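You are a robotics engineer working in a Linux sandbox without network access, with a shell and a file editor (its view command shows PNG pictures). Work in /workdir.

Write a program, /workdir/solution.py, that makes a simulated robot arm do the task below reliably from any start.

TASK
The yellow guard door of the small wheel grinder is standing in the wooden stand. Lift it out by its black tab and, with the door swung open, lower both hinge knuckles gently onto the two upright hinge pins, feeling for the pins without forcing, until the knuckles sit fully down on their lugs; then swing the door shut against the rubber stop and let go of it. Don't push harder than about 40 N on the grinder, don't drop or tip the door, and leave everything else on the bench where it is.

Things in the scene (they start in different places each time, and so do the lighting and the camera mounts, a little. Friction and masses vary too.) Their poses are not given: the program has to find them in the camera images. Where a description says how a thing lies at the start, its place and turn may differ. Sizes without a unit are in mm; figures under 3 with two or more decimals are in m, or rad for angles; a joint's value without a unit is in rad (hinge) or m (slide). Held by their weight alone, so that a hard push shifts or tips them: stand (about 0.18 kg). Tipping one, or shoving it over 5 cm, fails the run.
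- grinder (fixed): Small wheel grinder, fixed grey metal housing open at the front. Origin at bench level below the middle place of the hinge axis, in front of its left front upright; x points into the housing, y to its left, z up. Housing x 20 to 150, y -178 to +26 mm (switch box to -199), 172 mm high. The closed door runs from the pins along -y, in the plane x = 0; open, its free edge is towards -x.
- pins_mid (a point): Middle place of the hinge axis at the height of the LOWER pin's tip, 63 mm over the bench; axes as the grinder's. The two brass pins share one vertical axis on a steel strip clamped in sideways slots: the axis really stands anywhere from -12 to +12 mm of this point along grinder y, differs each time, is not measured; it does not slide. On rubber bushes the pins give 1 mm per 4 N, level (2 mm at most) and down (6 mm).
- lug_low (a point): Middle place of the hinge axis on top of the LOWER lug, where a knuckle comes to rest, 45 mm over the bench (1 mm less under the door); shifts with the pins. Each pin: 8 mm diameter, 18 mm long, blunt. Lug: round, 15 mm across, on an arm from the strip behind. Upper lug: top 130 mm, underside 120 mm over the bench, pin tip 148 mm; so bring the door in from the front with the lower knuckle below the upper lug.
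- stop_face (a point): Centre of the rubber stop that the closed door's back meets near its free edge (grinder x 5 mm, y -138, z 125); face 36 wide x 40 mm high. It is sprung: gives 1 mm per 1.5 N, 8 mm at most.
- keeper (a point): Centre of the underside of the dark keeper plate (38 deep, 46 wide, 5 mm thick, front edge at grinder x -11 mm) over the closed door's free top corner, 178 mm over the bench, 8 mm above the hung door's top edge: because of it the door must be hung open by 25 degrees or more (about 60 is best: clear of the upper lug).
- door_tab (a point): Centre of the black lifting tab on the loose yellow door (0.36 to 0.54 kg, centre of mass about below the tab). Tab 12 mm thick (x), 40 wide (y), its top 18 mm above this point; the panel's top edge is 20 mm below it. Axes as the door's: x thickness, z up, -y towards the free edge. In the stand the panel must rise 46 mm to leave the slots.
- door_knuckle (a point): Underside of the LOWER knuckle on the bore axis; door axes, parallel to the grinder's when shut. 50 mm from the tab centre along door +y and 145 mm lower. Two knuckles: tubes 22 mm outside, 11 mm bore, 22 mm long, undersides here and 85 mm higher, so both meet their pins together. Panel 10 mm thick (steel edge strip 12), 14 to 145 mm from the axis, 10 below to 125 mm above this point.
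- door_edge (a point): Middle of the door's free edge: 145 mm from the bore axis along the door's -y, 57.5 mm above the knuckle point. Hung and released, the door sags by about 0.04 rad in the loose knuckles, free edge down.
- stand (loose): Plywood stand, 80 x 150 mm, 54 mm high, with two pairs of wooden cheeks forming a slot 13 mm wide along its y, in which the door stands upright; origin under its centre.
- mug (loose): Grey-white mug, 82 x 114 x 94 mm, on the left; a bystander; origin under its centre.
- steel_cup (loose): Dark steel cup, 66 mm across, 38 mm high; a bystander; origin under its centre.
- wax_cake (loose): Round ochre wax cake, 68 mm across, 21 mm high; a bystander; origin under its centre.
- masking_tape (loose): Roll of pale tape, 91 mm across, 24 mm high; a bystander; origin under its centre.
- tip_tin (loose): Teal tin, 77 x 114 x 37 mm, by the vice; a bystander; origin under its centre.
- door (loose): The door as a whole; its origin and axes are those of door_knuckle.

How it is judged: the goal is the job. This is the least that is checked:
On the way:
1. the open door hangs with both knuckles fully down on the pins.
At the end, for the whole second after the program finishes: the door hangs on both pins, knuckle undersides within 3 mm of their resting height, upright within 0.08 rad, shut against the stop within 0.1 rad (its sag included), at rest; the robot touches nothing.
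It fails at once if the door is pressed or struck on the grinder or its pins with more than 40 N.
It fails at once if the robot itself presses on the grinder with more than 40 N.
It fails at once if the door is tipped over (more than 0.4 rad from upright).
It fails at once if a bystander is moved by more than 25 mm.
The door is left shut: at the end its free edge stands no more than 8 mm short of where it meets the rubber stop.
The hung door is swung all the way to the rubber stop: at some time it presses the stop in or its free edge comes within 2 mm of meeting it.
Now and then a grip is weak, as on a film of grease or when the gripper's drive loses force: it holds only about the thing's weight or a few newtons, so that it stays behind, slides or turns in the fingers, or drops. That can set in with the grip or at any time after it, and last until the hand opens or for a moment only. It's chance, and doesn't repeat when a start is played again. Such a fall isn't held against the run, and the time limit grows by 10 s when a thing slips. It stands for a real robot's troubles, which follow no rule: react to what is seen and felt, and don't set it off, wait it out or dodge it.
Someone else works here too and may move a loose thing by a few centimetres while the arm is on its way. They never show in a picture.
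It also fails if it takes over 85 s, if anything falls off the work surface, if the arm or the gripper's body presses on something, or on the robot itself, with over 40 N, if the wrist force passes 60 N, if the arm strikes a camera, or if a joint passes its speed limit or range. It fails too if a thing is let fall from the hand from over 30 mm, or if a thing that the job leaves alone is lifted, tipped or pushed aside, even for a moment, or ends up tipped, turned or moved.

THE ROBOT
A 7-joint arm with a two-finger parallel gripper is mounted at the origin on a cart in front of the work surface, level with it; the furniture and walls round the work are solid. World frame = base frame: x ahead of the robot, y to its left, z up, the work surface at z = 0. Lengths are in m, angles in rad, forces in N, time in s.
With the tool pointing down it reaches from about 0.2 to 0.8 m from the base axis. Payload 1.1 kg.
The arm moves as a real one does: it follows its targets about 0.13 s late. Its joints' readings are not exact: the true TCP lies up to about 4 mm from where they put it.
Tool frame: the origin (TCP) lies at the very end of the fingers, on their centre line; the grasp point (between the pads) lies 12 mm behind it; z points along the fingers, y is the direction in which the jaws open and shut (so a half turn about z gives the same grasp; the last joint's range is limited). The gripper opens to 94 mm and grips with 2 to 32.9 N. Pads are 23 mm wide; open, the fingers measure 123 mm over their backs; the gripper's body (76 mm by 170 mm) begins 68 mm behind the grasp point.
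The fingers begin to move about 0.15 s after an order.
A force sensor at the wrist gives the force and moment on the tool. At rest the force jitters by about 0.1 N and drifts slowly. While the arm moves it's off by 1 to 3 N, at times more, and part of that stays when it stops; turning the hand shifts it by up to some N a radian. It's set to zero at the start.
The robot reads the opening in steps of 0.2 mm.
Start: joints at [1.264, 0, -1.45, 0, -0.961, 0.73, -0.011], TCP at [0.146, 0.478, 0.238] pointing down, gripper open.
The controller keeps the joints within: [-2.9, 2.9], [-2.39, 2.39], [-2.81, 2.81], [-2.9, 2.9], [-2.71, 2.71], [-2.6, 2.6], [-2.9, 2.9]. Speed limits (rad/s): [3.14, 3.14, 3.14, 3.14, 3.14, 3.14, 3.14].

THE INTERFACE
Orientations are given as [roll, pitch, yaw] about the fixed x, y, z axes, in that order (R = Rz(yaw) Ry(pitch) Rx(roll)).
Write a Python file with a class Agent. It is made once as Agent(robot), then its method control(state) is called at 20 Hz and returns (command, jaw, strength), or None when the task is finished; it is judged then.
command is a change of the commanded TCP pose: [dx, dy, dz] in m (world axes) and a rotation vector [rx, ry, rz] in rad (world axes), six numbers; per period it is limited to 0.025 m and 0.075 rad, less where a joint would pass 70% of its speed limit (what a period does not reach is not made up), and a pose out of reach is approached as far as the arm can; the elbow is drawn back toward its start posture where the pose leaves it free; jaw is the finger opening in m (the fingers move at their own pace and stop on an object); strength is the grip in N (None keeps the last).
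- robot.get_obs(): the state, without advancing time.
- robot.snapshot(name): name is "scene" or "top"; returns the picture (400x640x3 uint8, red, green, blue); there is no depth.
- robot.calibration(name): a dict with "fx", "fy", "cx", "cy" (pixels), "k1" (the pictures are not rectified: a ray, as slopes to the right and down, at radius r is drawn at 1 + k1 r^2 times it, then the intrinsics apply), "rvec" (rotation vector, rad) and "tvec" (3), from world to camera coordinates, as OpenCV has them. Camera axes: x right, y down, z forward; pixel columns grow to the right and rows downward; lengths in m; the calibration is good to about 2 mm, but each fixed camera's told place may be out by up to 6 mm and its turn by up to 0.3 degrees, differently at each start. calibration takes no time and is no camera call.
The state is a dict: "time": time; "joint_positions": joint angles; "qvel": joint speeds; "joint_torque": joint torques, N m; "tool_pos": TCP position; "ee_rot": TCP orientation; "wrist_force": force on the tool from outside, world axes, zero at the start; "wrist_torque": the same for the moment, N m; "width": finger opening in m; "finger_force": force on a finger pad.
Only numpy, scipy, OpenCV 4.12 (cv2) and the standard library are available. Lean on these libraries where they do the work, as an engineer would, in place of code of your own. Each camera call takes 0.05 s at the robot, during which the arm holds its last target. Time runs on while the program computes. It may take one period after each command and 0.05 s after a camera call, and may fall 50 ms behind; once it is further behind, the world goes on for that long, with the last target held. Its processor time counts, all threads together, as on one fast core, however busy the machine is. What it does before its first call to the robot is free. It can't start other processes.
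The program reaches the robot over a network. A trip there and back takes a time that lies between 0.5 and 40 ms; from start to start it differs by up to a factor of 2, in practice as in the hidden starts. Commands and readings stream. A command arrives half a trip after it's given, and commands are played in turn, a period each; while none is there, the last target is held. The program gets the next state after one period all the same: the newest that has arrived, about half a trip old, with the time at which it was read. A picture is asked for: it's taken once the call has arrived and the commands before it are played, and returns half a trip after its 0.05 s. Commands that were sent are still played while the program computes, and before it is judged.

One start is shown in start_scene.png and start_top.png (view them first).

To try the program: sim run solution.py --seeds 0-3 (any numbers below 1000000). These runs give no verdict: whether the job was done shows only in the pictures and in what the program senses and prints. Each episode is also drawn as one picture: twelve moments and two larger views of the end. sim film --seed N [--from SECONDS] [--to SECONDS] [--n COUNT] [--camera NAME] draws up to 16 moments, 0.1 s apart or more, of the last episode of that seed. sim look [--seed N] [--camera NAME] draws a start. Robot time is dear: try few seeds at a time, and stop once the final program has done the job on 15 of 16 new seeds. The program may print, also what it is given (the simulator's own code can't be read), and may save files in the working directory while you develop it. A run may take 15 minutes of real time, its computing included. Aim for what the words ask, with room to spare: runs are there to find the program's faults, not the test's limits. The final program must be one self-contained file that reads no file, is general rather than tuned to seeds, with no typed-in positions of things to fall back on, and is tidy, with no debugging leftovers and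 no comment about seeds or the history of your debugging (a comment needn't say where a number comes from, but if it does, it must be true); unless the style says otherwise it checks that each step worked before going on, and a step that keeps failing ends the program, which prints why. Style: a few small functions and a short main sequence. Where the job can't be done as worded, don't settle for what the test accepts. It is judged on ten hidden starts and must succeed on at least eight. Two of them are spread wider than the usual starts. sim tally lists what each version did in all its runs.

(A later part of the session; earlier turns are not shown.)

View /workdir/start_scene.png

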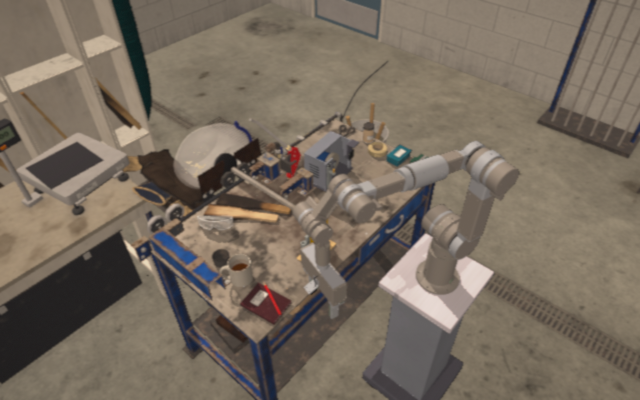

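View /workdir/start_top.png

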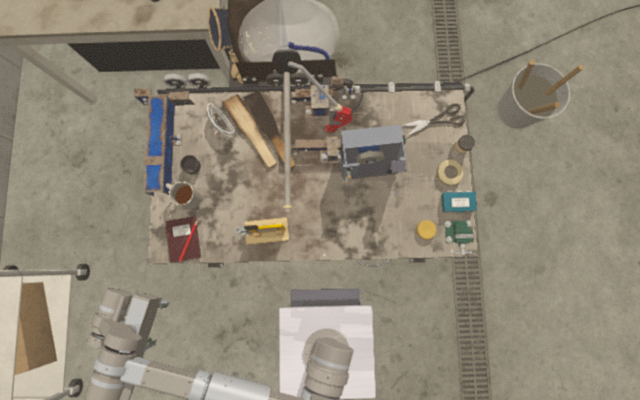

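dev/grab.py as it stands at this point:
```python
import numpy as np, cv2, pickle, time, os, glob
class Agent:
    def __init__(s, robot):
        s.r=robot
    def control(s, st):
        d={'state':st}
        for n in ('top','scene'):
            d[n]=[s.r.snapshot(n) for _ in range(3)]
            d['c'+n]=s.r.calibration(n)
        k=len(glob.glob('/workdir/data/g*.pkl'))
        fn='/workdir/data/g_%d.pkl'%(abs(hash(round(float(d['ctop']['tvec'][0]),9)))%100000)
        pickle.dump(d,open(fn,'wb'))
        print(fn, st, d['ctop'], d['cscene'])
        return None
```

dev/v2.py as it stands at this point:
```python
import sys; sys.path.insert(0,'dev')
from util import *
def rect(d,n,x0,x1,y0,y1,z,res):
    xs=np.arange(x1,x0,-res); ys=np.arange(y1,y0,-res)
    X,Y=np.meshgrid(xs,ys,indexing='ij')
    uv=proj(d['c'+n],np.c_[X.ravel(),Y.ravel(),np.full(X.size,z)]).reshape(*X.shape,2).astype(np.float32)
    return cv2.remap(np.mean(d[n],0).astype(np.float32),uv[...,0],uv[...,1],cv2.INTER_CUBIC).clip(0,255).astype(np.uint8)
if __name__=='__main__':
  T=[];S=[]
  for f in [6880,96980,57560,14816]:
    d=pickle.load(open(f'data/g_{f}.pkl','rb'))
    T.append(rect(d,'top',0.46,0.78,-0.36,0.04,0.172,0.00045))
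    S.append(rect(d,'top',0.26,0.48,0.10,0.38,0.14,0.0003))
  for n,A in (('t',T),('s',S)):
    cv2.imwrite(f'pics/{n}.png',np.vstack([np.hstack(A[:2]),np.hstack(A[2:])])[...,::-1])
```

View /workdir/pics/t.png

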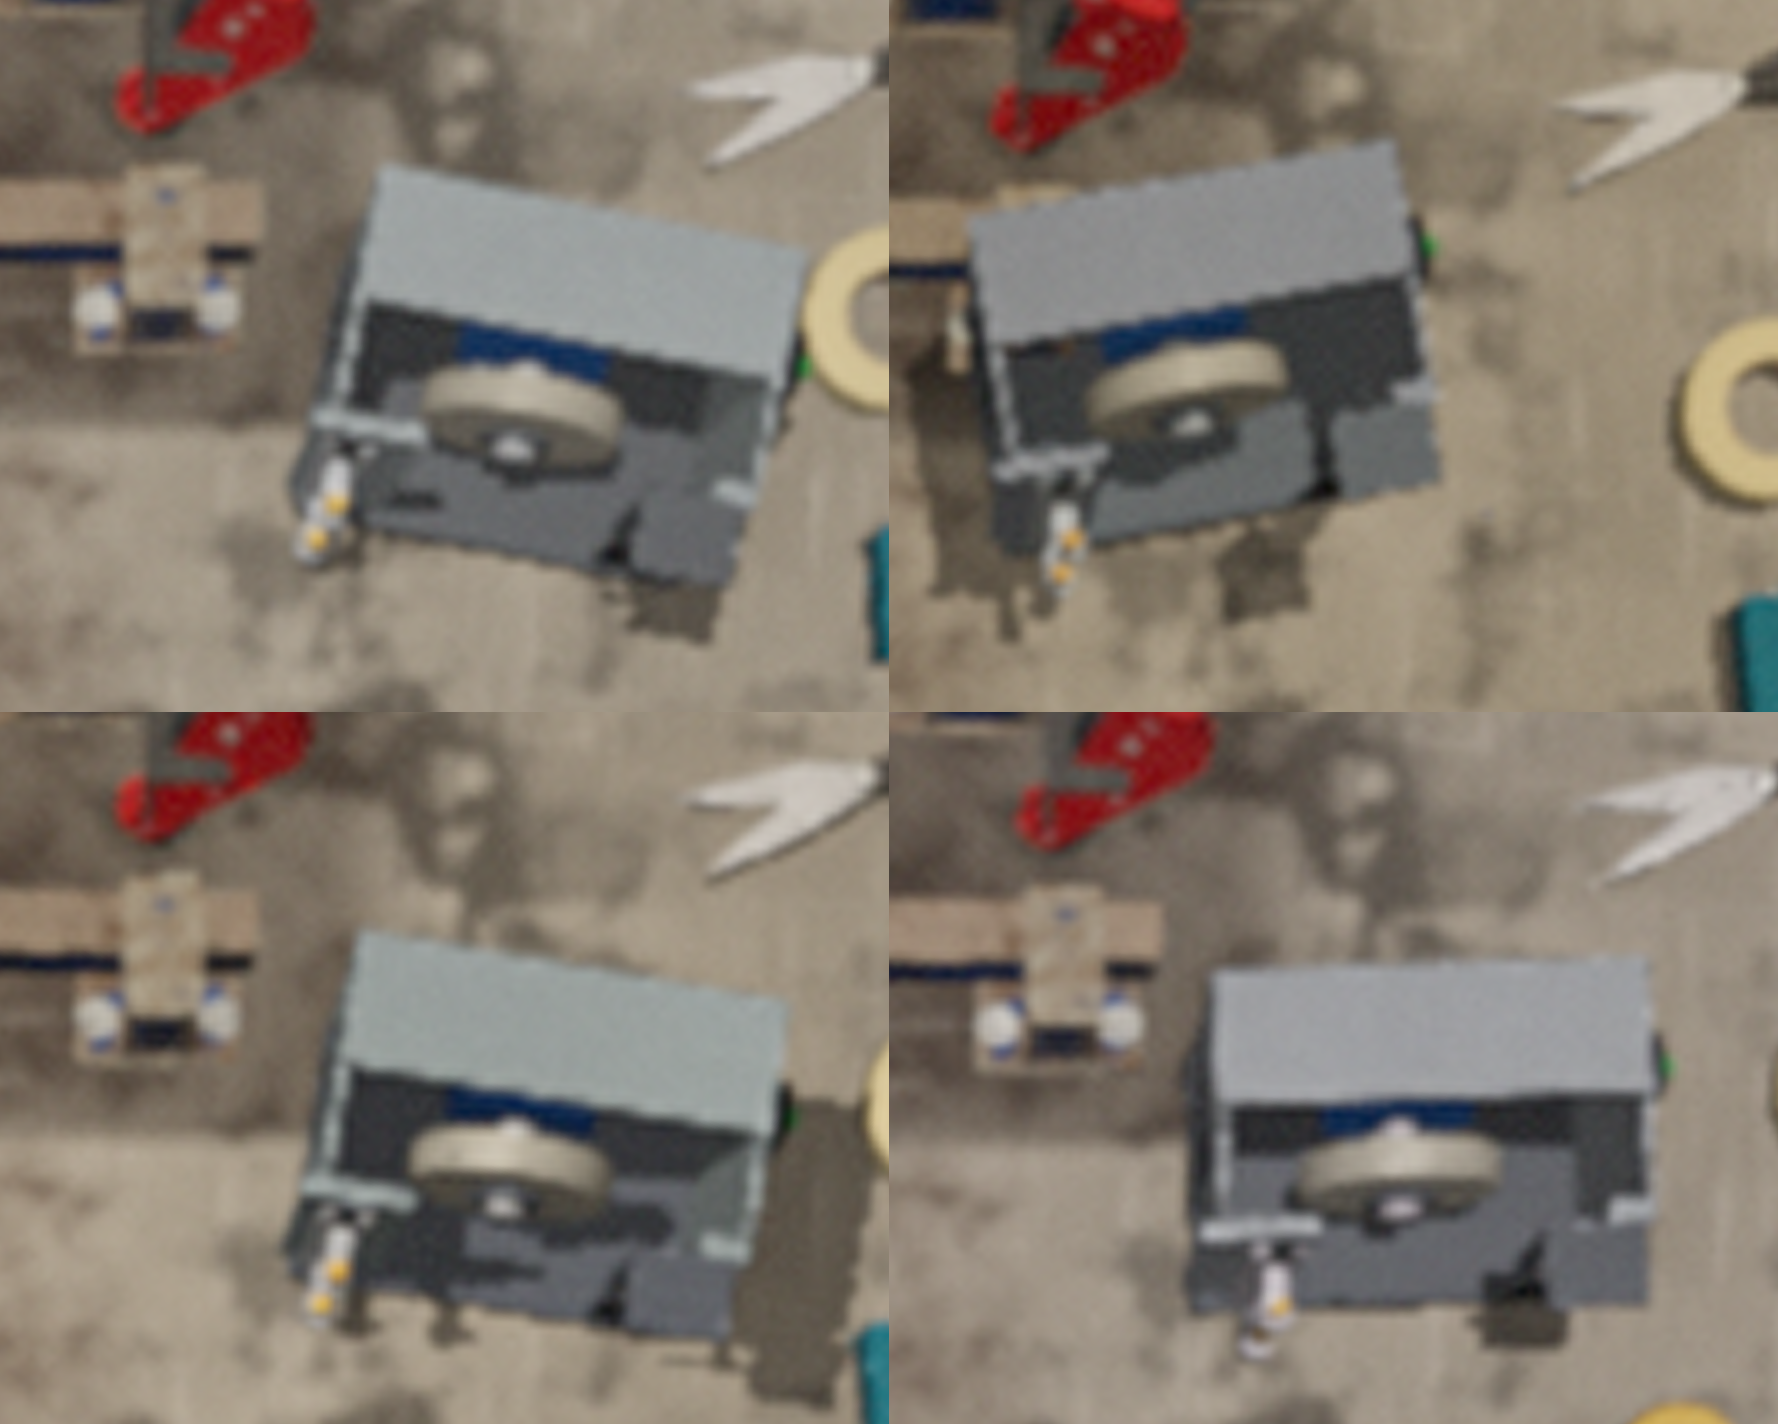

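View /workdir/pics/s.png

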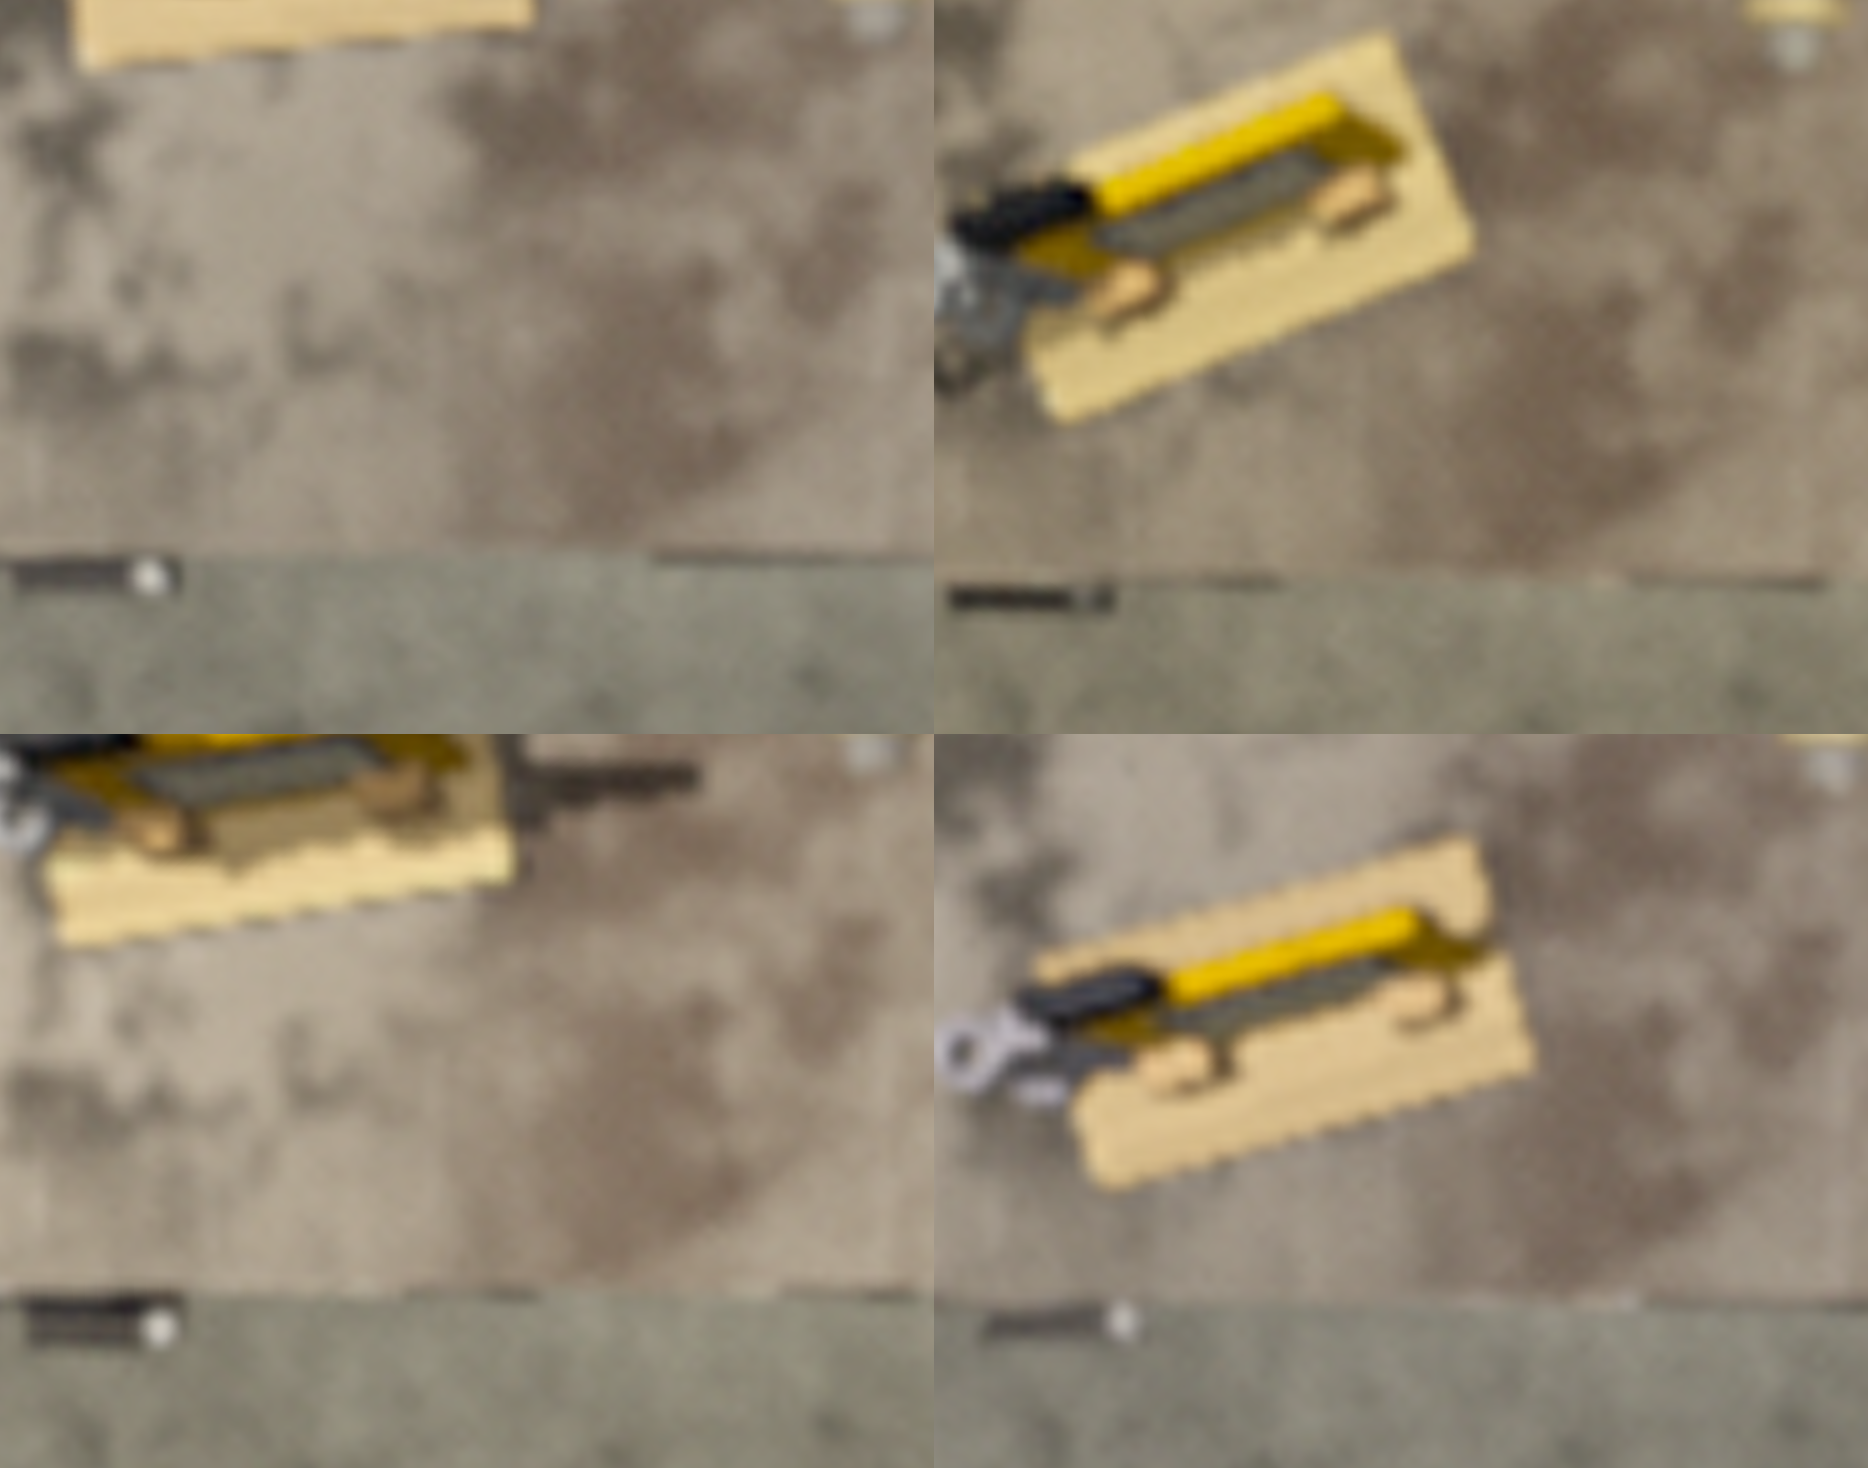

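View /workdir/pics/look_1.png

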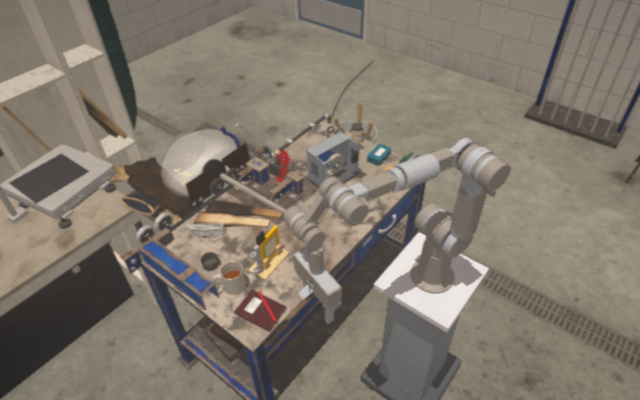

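```bash
cd /workdir; sed -i 's/print(fn, st.*/print(fn)/' dev/grab.py; sim run dev/grab.py --seeds 4-15 | grep pkl | tr -d ' ' > dev/list2; (for f in 6880 96980 57560 14816; do echo /workdir/data/g_$f.pkl; done; cat dev/list2) | awk '{system("mv "$1" /workdir/data/s"NR-1".pkl")}'; ls data
cat > dev/v3.py <<'E'
import sys; sys.path.insert(0,'dev')
from v2 import *
T=[]
for i in range(16):
    d=pickle.load(open(f'data/s{i}.pkl','rb'))
    T.append(rect(d,'top',0.28,0.80,-0.42,0.45,0.15,0.0018))
cv2.imwrite('pics/t.png',np.vstack([np.hstack(T[i:i+4]) for i in range(0,16,4)])[...,::-1])
d=pickle.load(open(f'data/s0.pkl','rb'))
for z in (0.1,0.15,0.2,0.25,0.3,0.35):
    p=ray(d['ctop'],[[295,215],[297,102]],z); print(z,p,proj(d['cscene'],p))
cv2.imwrite('pics/s.png',cv2.resize(np.mean(d['scene'],0).astype(np.uint8)[150:250,200:350,::-1],None,fx=8,fy=8,interpolation=cv2.INTER_CUBIC))
E
python3 dev/v3.py
```

View /workdir/pics/t.png

View /workdir/pics/s.png

```text
s0.pkl
s1.pkl
s10.pkl
s11.pkl
s12.pkl
s13.pkl
s14.pkl
s15.pkl
s2.pkl
s3.pkl
s4.pkl
s5.pkl
s6.pkl
s7.pkl
s8.pkl
s9.pkl
0.1 [[0.48294908 0.11803031 0.1       ]
 [0.88319078 0.11740677 0.1       ]] [[307.07522347 215.39146068]
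 [234.68179229 174.22828035]]
0.15 [[0.47600974 0.11446174 0.15      ]
 [0.86107784 0.11386183 0.15      ]] [[308.50812429 206.48993217]
 [237.24310563 166.83521843]]
0.2 [[0.4690704  0.11089316 0.2       ]
 [0.8389649  0.11031689 0.2       ]] [[309.99832503 197.23245602]
 [239.91628032 159.11931018]]
0.25 [[0.46213106 0.10732458 0.25      ]
 [0.81685197 0.10677196 0.25      ]] [[311.54933205 187.59725151]
 [242.70880692 151.05893919]]
0.3 [[0.45519171 0.10375601 0.3       ]
 [0.79473903 0.10322702 0.3       ]] [[313.1649437  177.56072429]
 [245.62885994 142.63051551]]
0.35 [[0.44825237 0.10018743 0.35      ]
 [0.7726261  0.09968208 0.35      ]] [[314.8492813  167.0972737 ]
 [248.68537774 133.80824517]]
```

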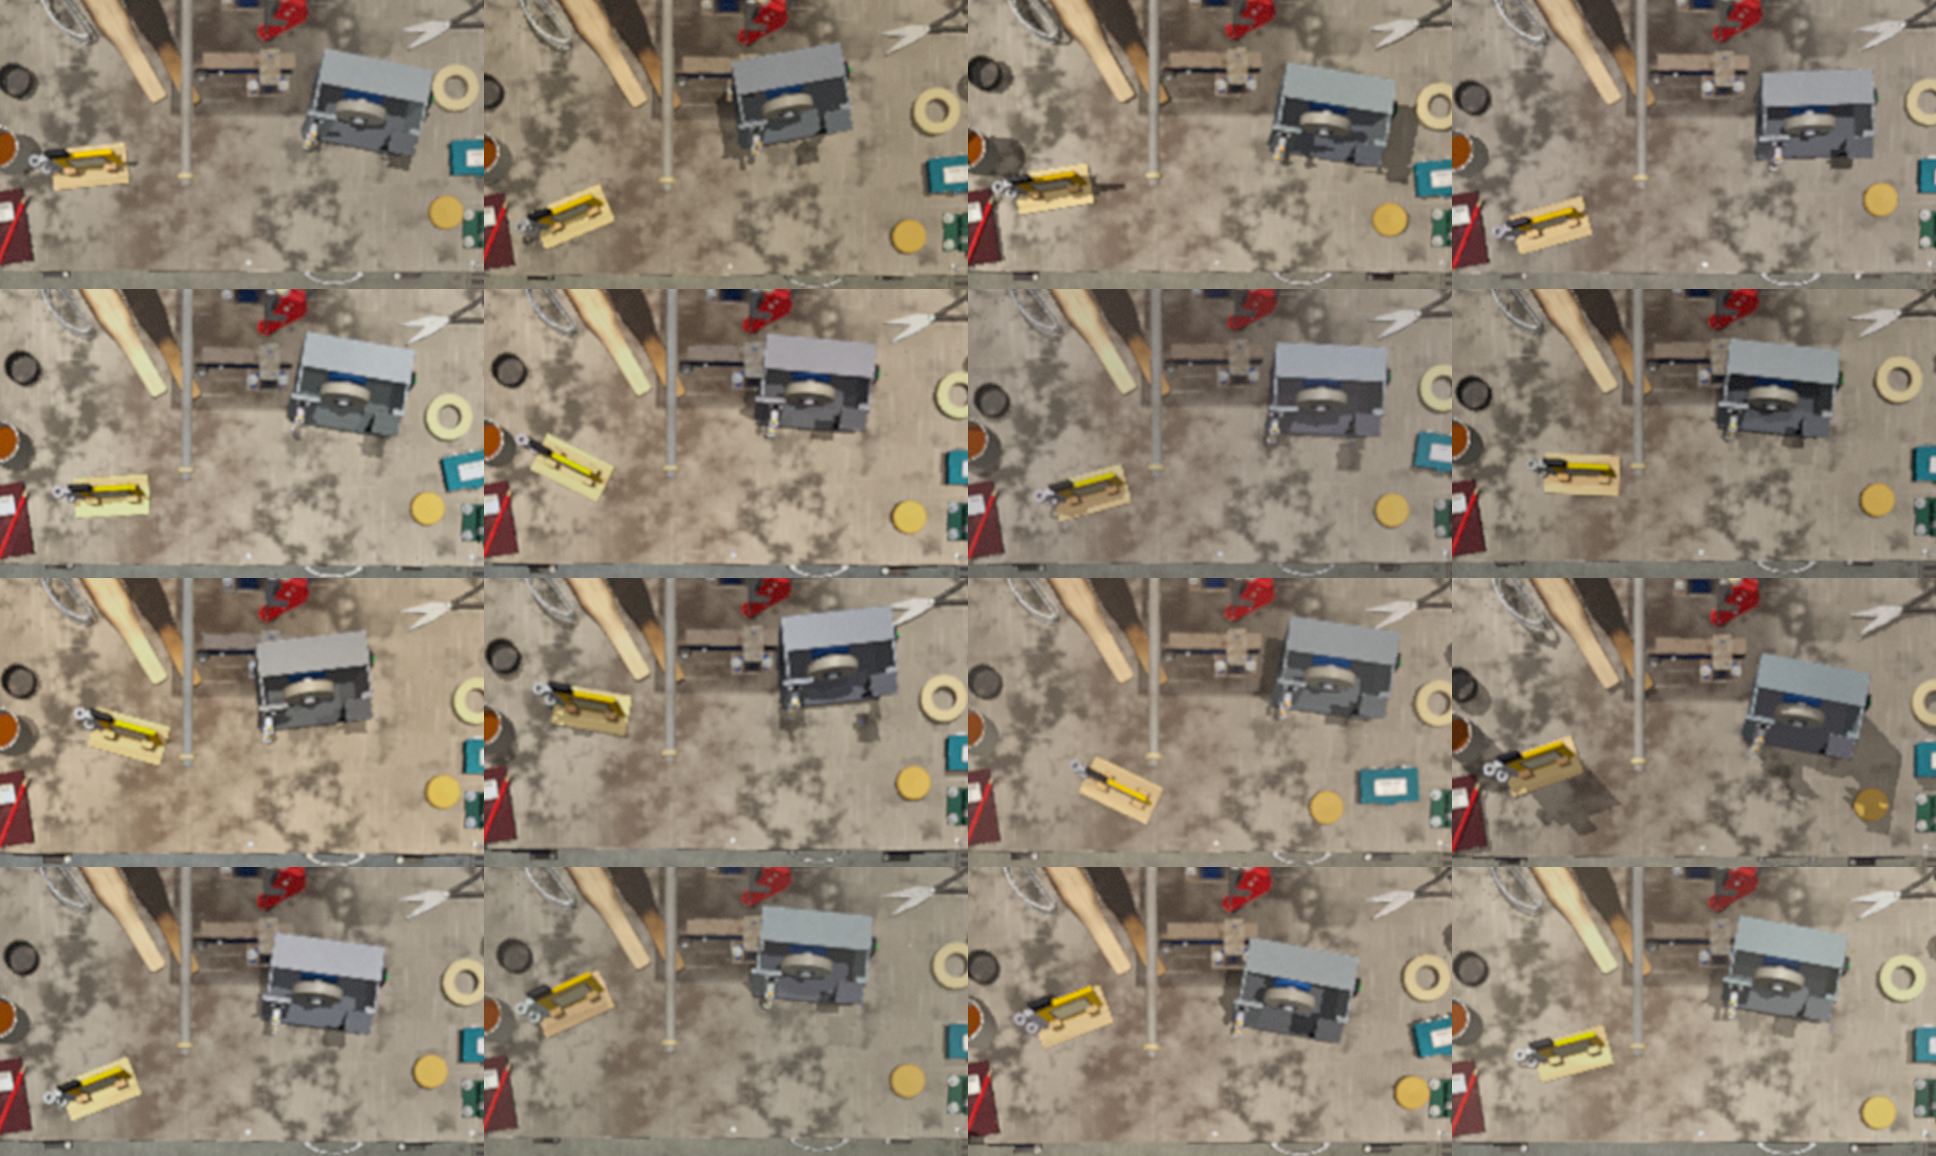

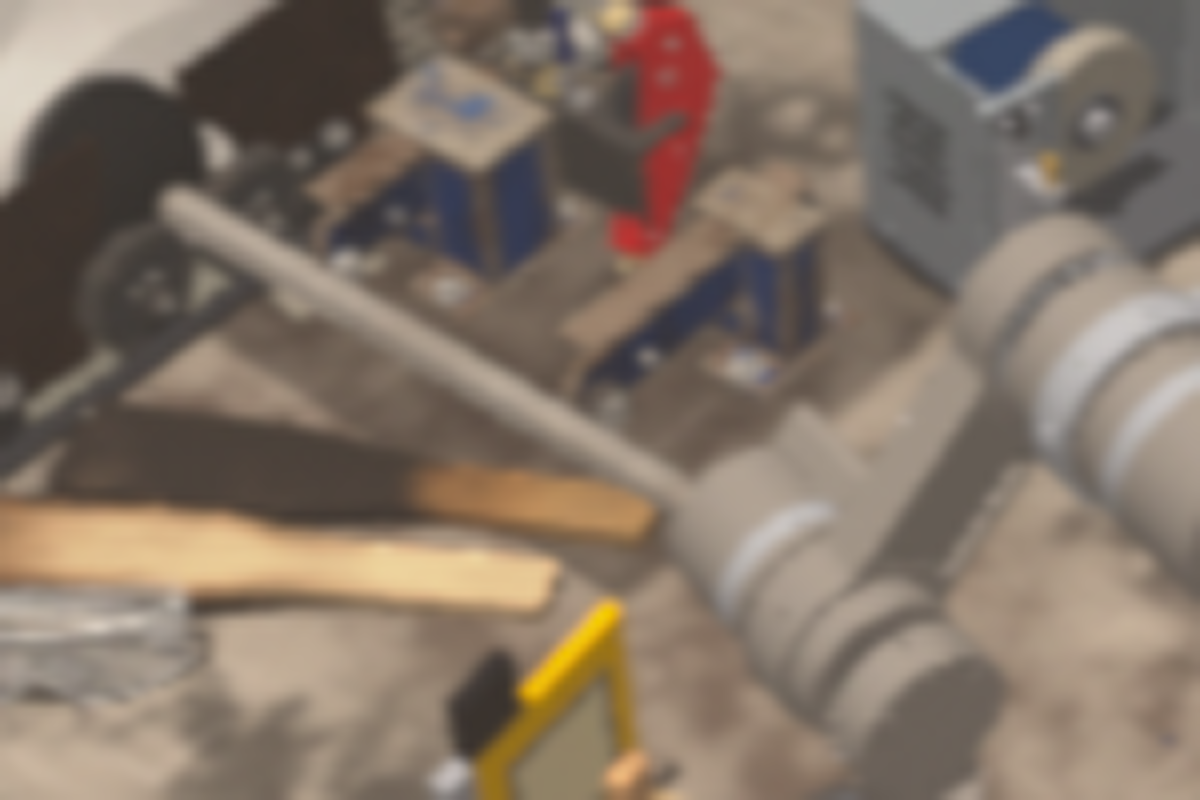

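```bash
cd /workdir; cat > dev/v4.py <<'E'
import sys; sys.path.insert(0,'dev')
from v2 import *
d=pickle.load(open(f'data/s0.pkl','rb'))
o=campos(d['ctop']); a,b=ray(d['ctop'],[[295,215],[297,102]],0); n=np.cross(a-o,b-o)
s=campos(d['cscene'])
for uv in ([222,175.5],[250,191.5],[284,211]):
    v=ray(d['cscene'],[uv],0)[0]-s; print(s+v*((o-s)@n)/(v@n))
# colours
for i in (0,4,6,11):
  d=pickle.load(open(f'data/s{i}.pkl','rb'))
  t=np.mean(d['top'],0)
  y=np.minimum(t[...,0],t[...,1])-t[...,2]
  v,u=np.unravel_index(y[150:260,200:300].argmax(),(110,100)); v+=150;u+=200
  print(i,u,v); print(t[v-5:v+10,u].astype(int).tolist())
E
python3 dev/v4.py
cat > dev/v5.py <<'E'
import sys; sys.path.insert(0,'dev')
from v2 import *
T=[];S=[]
for i in range(16):
    d=pickle.load(open(f'data/s{i}.pkl','rb'))
    t=np.mean(d['top'],0); s=np.mean(d['scene'],0)
    def cr(t,box):
      y=np.minimum(t[...,0],t[...,1])-t[...,2]
      m=np.zeros_like(y); m[box]=y[box]
      v,u=np.unravel_index(cv2.GaussianBlur(m,(0,0),2).argmax(),m.shape); return u,v
    u,v=cr(t,np.s_[150:270,200:310]); T.append(cv2.resize(t[v-16:v+24,u-36:u+24].astype(np.uint8),None,fx=8,fy=8,interpolation=cv2.INTER_CUBIC))
    u,v=cr(s,np.s_[200:290,240:320]); S.append(cv2.resize(s[v-15:v+45,u-35:u+25].astype(np.uint8),None,fx=6,fy=6,interpolation=cv2.INTER_CUBIC))
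cv2.imwrite('pics/t.png',np.vstack([np.hstack(T[i:i+4]) for i in range(0,16,4)])[...,::-1])
cv2.imwrite('pics/s.png',np.vstack([np.hstack(S[i:i+4]) for i in range(0,16,4)])[...,::-1])
E
python3 dev/v5.py
```

View /workdir/pics/t.png

View /workdir/pics/s.png

```text
[0.97003061 0.1209014  0.04929418]
[0.79715952 0.12106415 0.05078284]
[0.60427945 0.12127432 0.0520444 ]
0 251 198
[[171, 161, 145], [176, 163, 144], [205, 185, 151], [230, 205, 158], [232, 203, 134], [242, 209, 0], [244, 206, 0], [217, 177, 0], [158, 123, 0], [126, 98, 0], [110, 88, 30], [98, 82, 54], [126, 105, 80], [189, 152, 110], [225, 186, 136]]
4 254 228
[[217, 204, 147], [219, 200, 145], [217, 195, 142], [211, 188, 125], [213, 192, 61], [219, 209, 0], [201, 194, 0], [136, 126, 17], [87, 80, 65], [88, 87, 70], [115, 102, 71], [167, 143, 94], [197, 176, 123], [206, 198, 142], [214, 215, 159]]
6 249 213
[[170, 157, 140], [183, 170, 140], [197, 182, 144], [193, 180, 130], [193, 179, 81], [195, 189, 0], [180, 171, 0], [128, 112, 32], [89, 74, 59], [92, 83, 71], [95, 88, 72], [98, 89, 72], [103, 89, 66], [132, 109, 72], [151, 127, 92]]
11 238 207
[[172, 161, 146], [170, 160, 144], [168, 157, 143], [179, 161, 140], [208, 183, 115], [227, 195, 0], [217, 180, 0], [178, 143, 0], [118, 92, 8], [92, 79, 53], [95, 88, 73], [111, 104, 86], [114, 106, 87], [110, 103, 85], [105, 96, 75]]
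```

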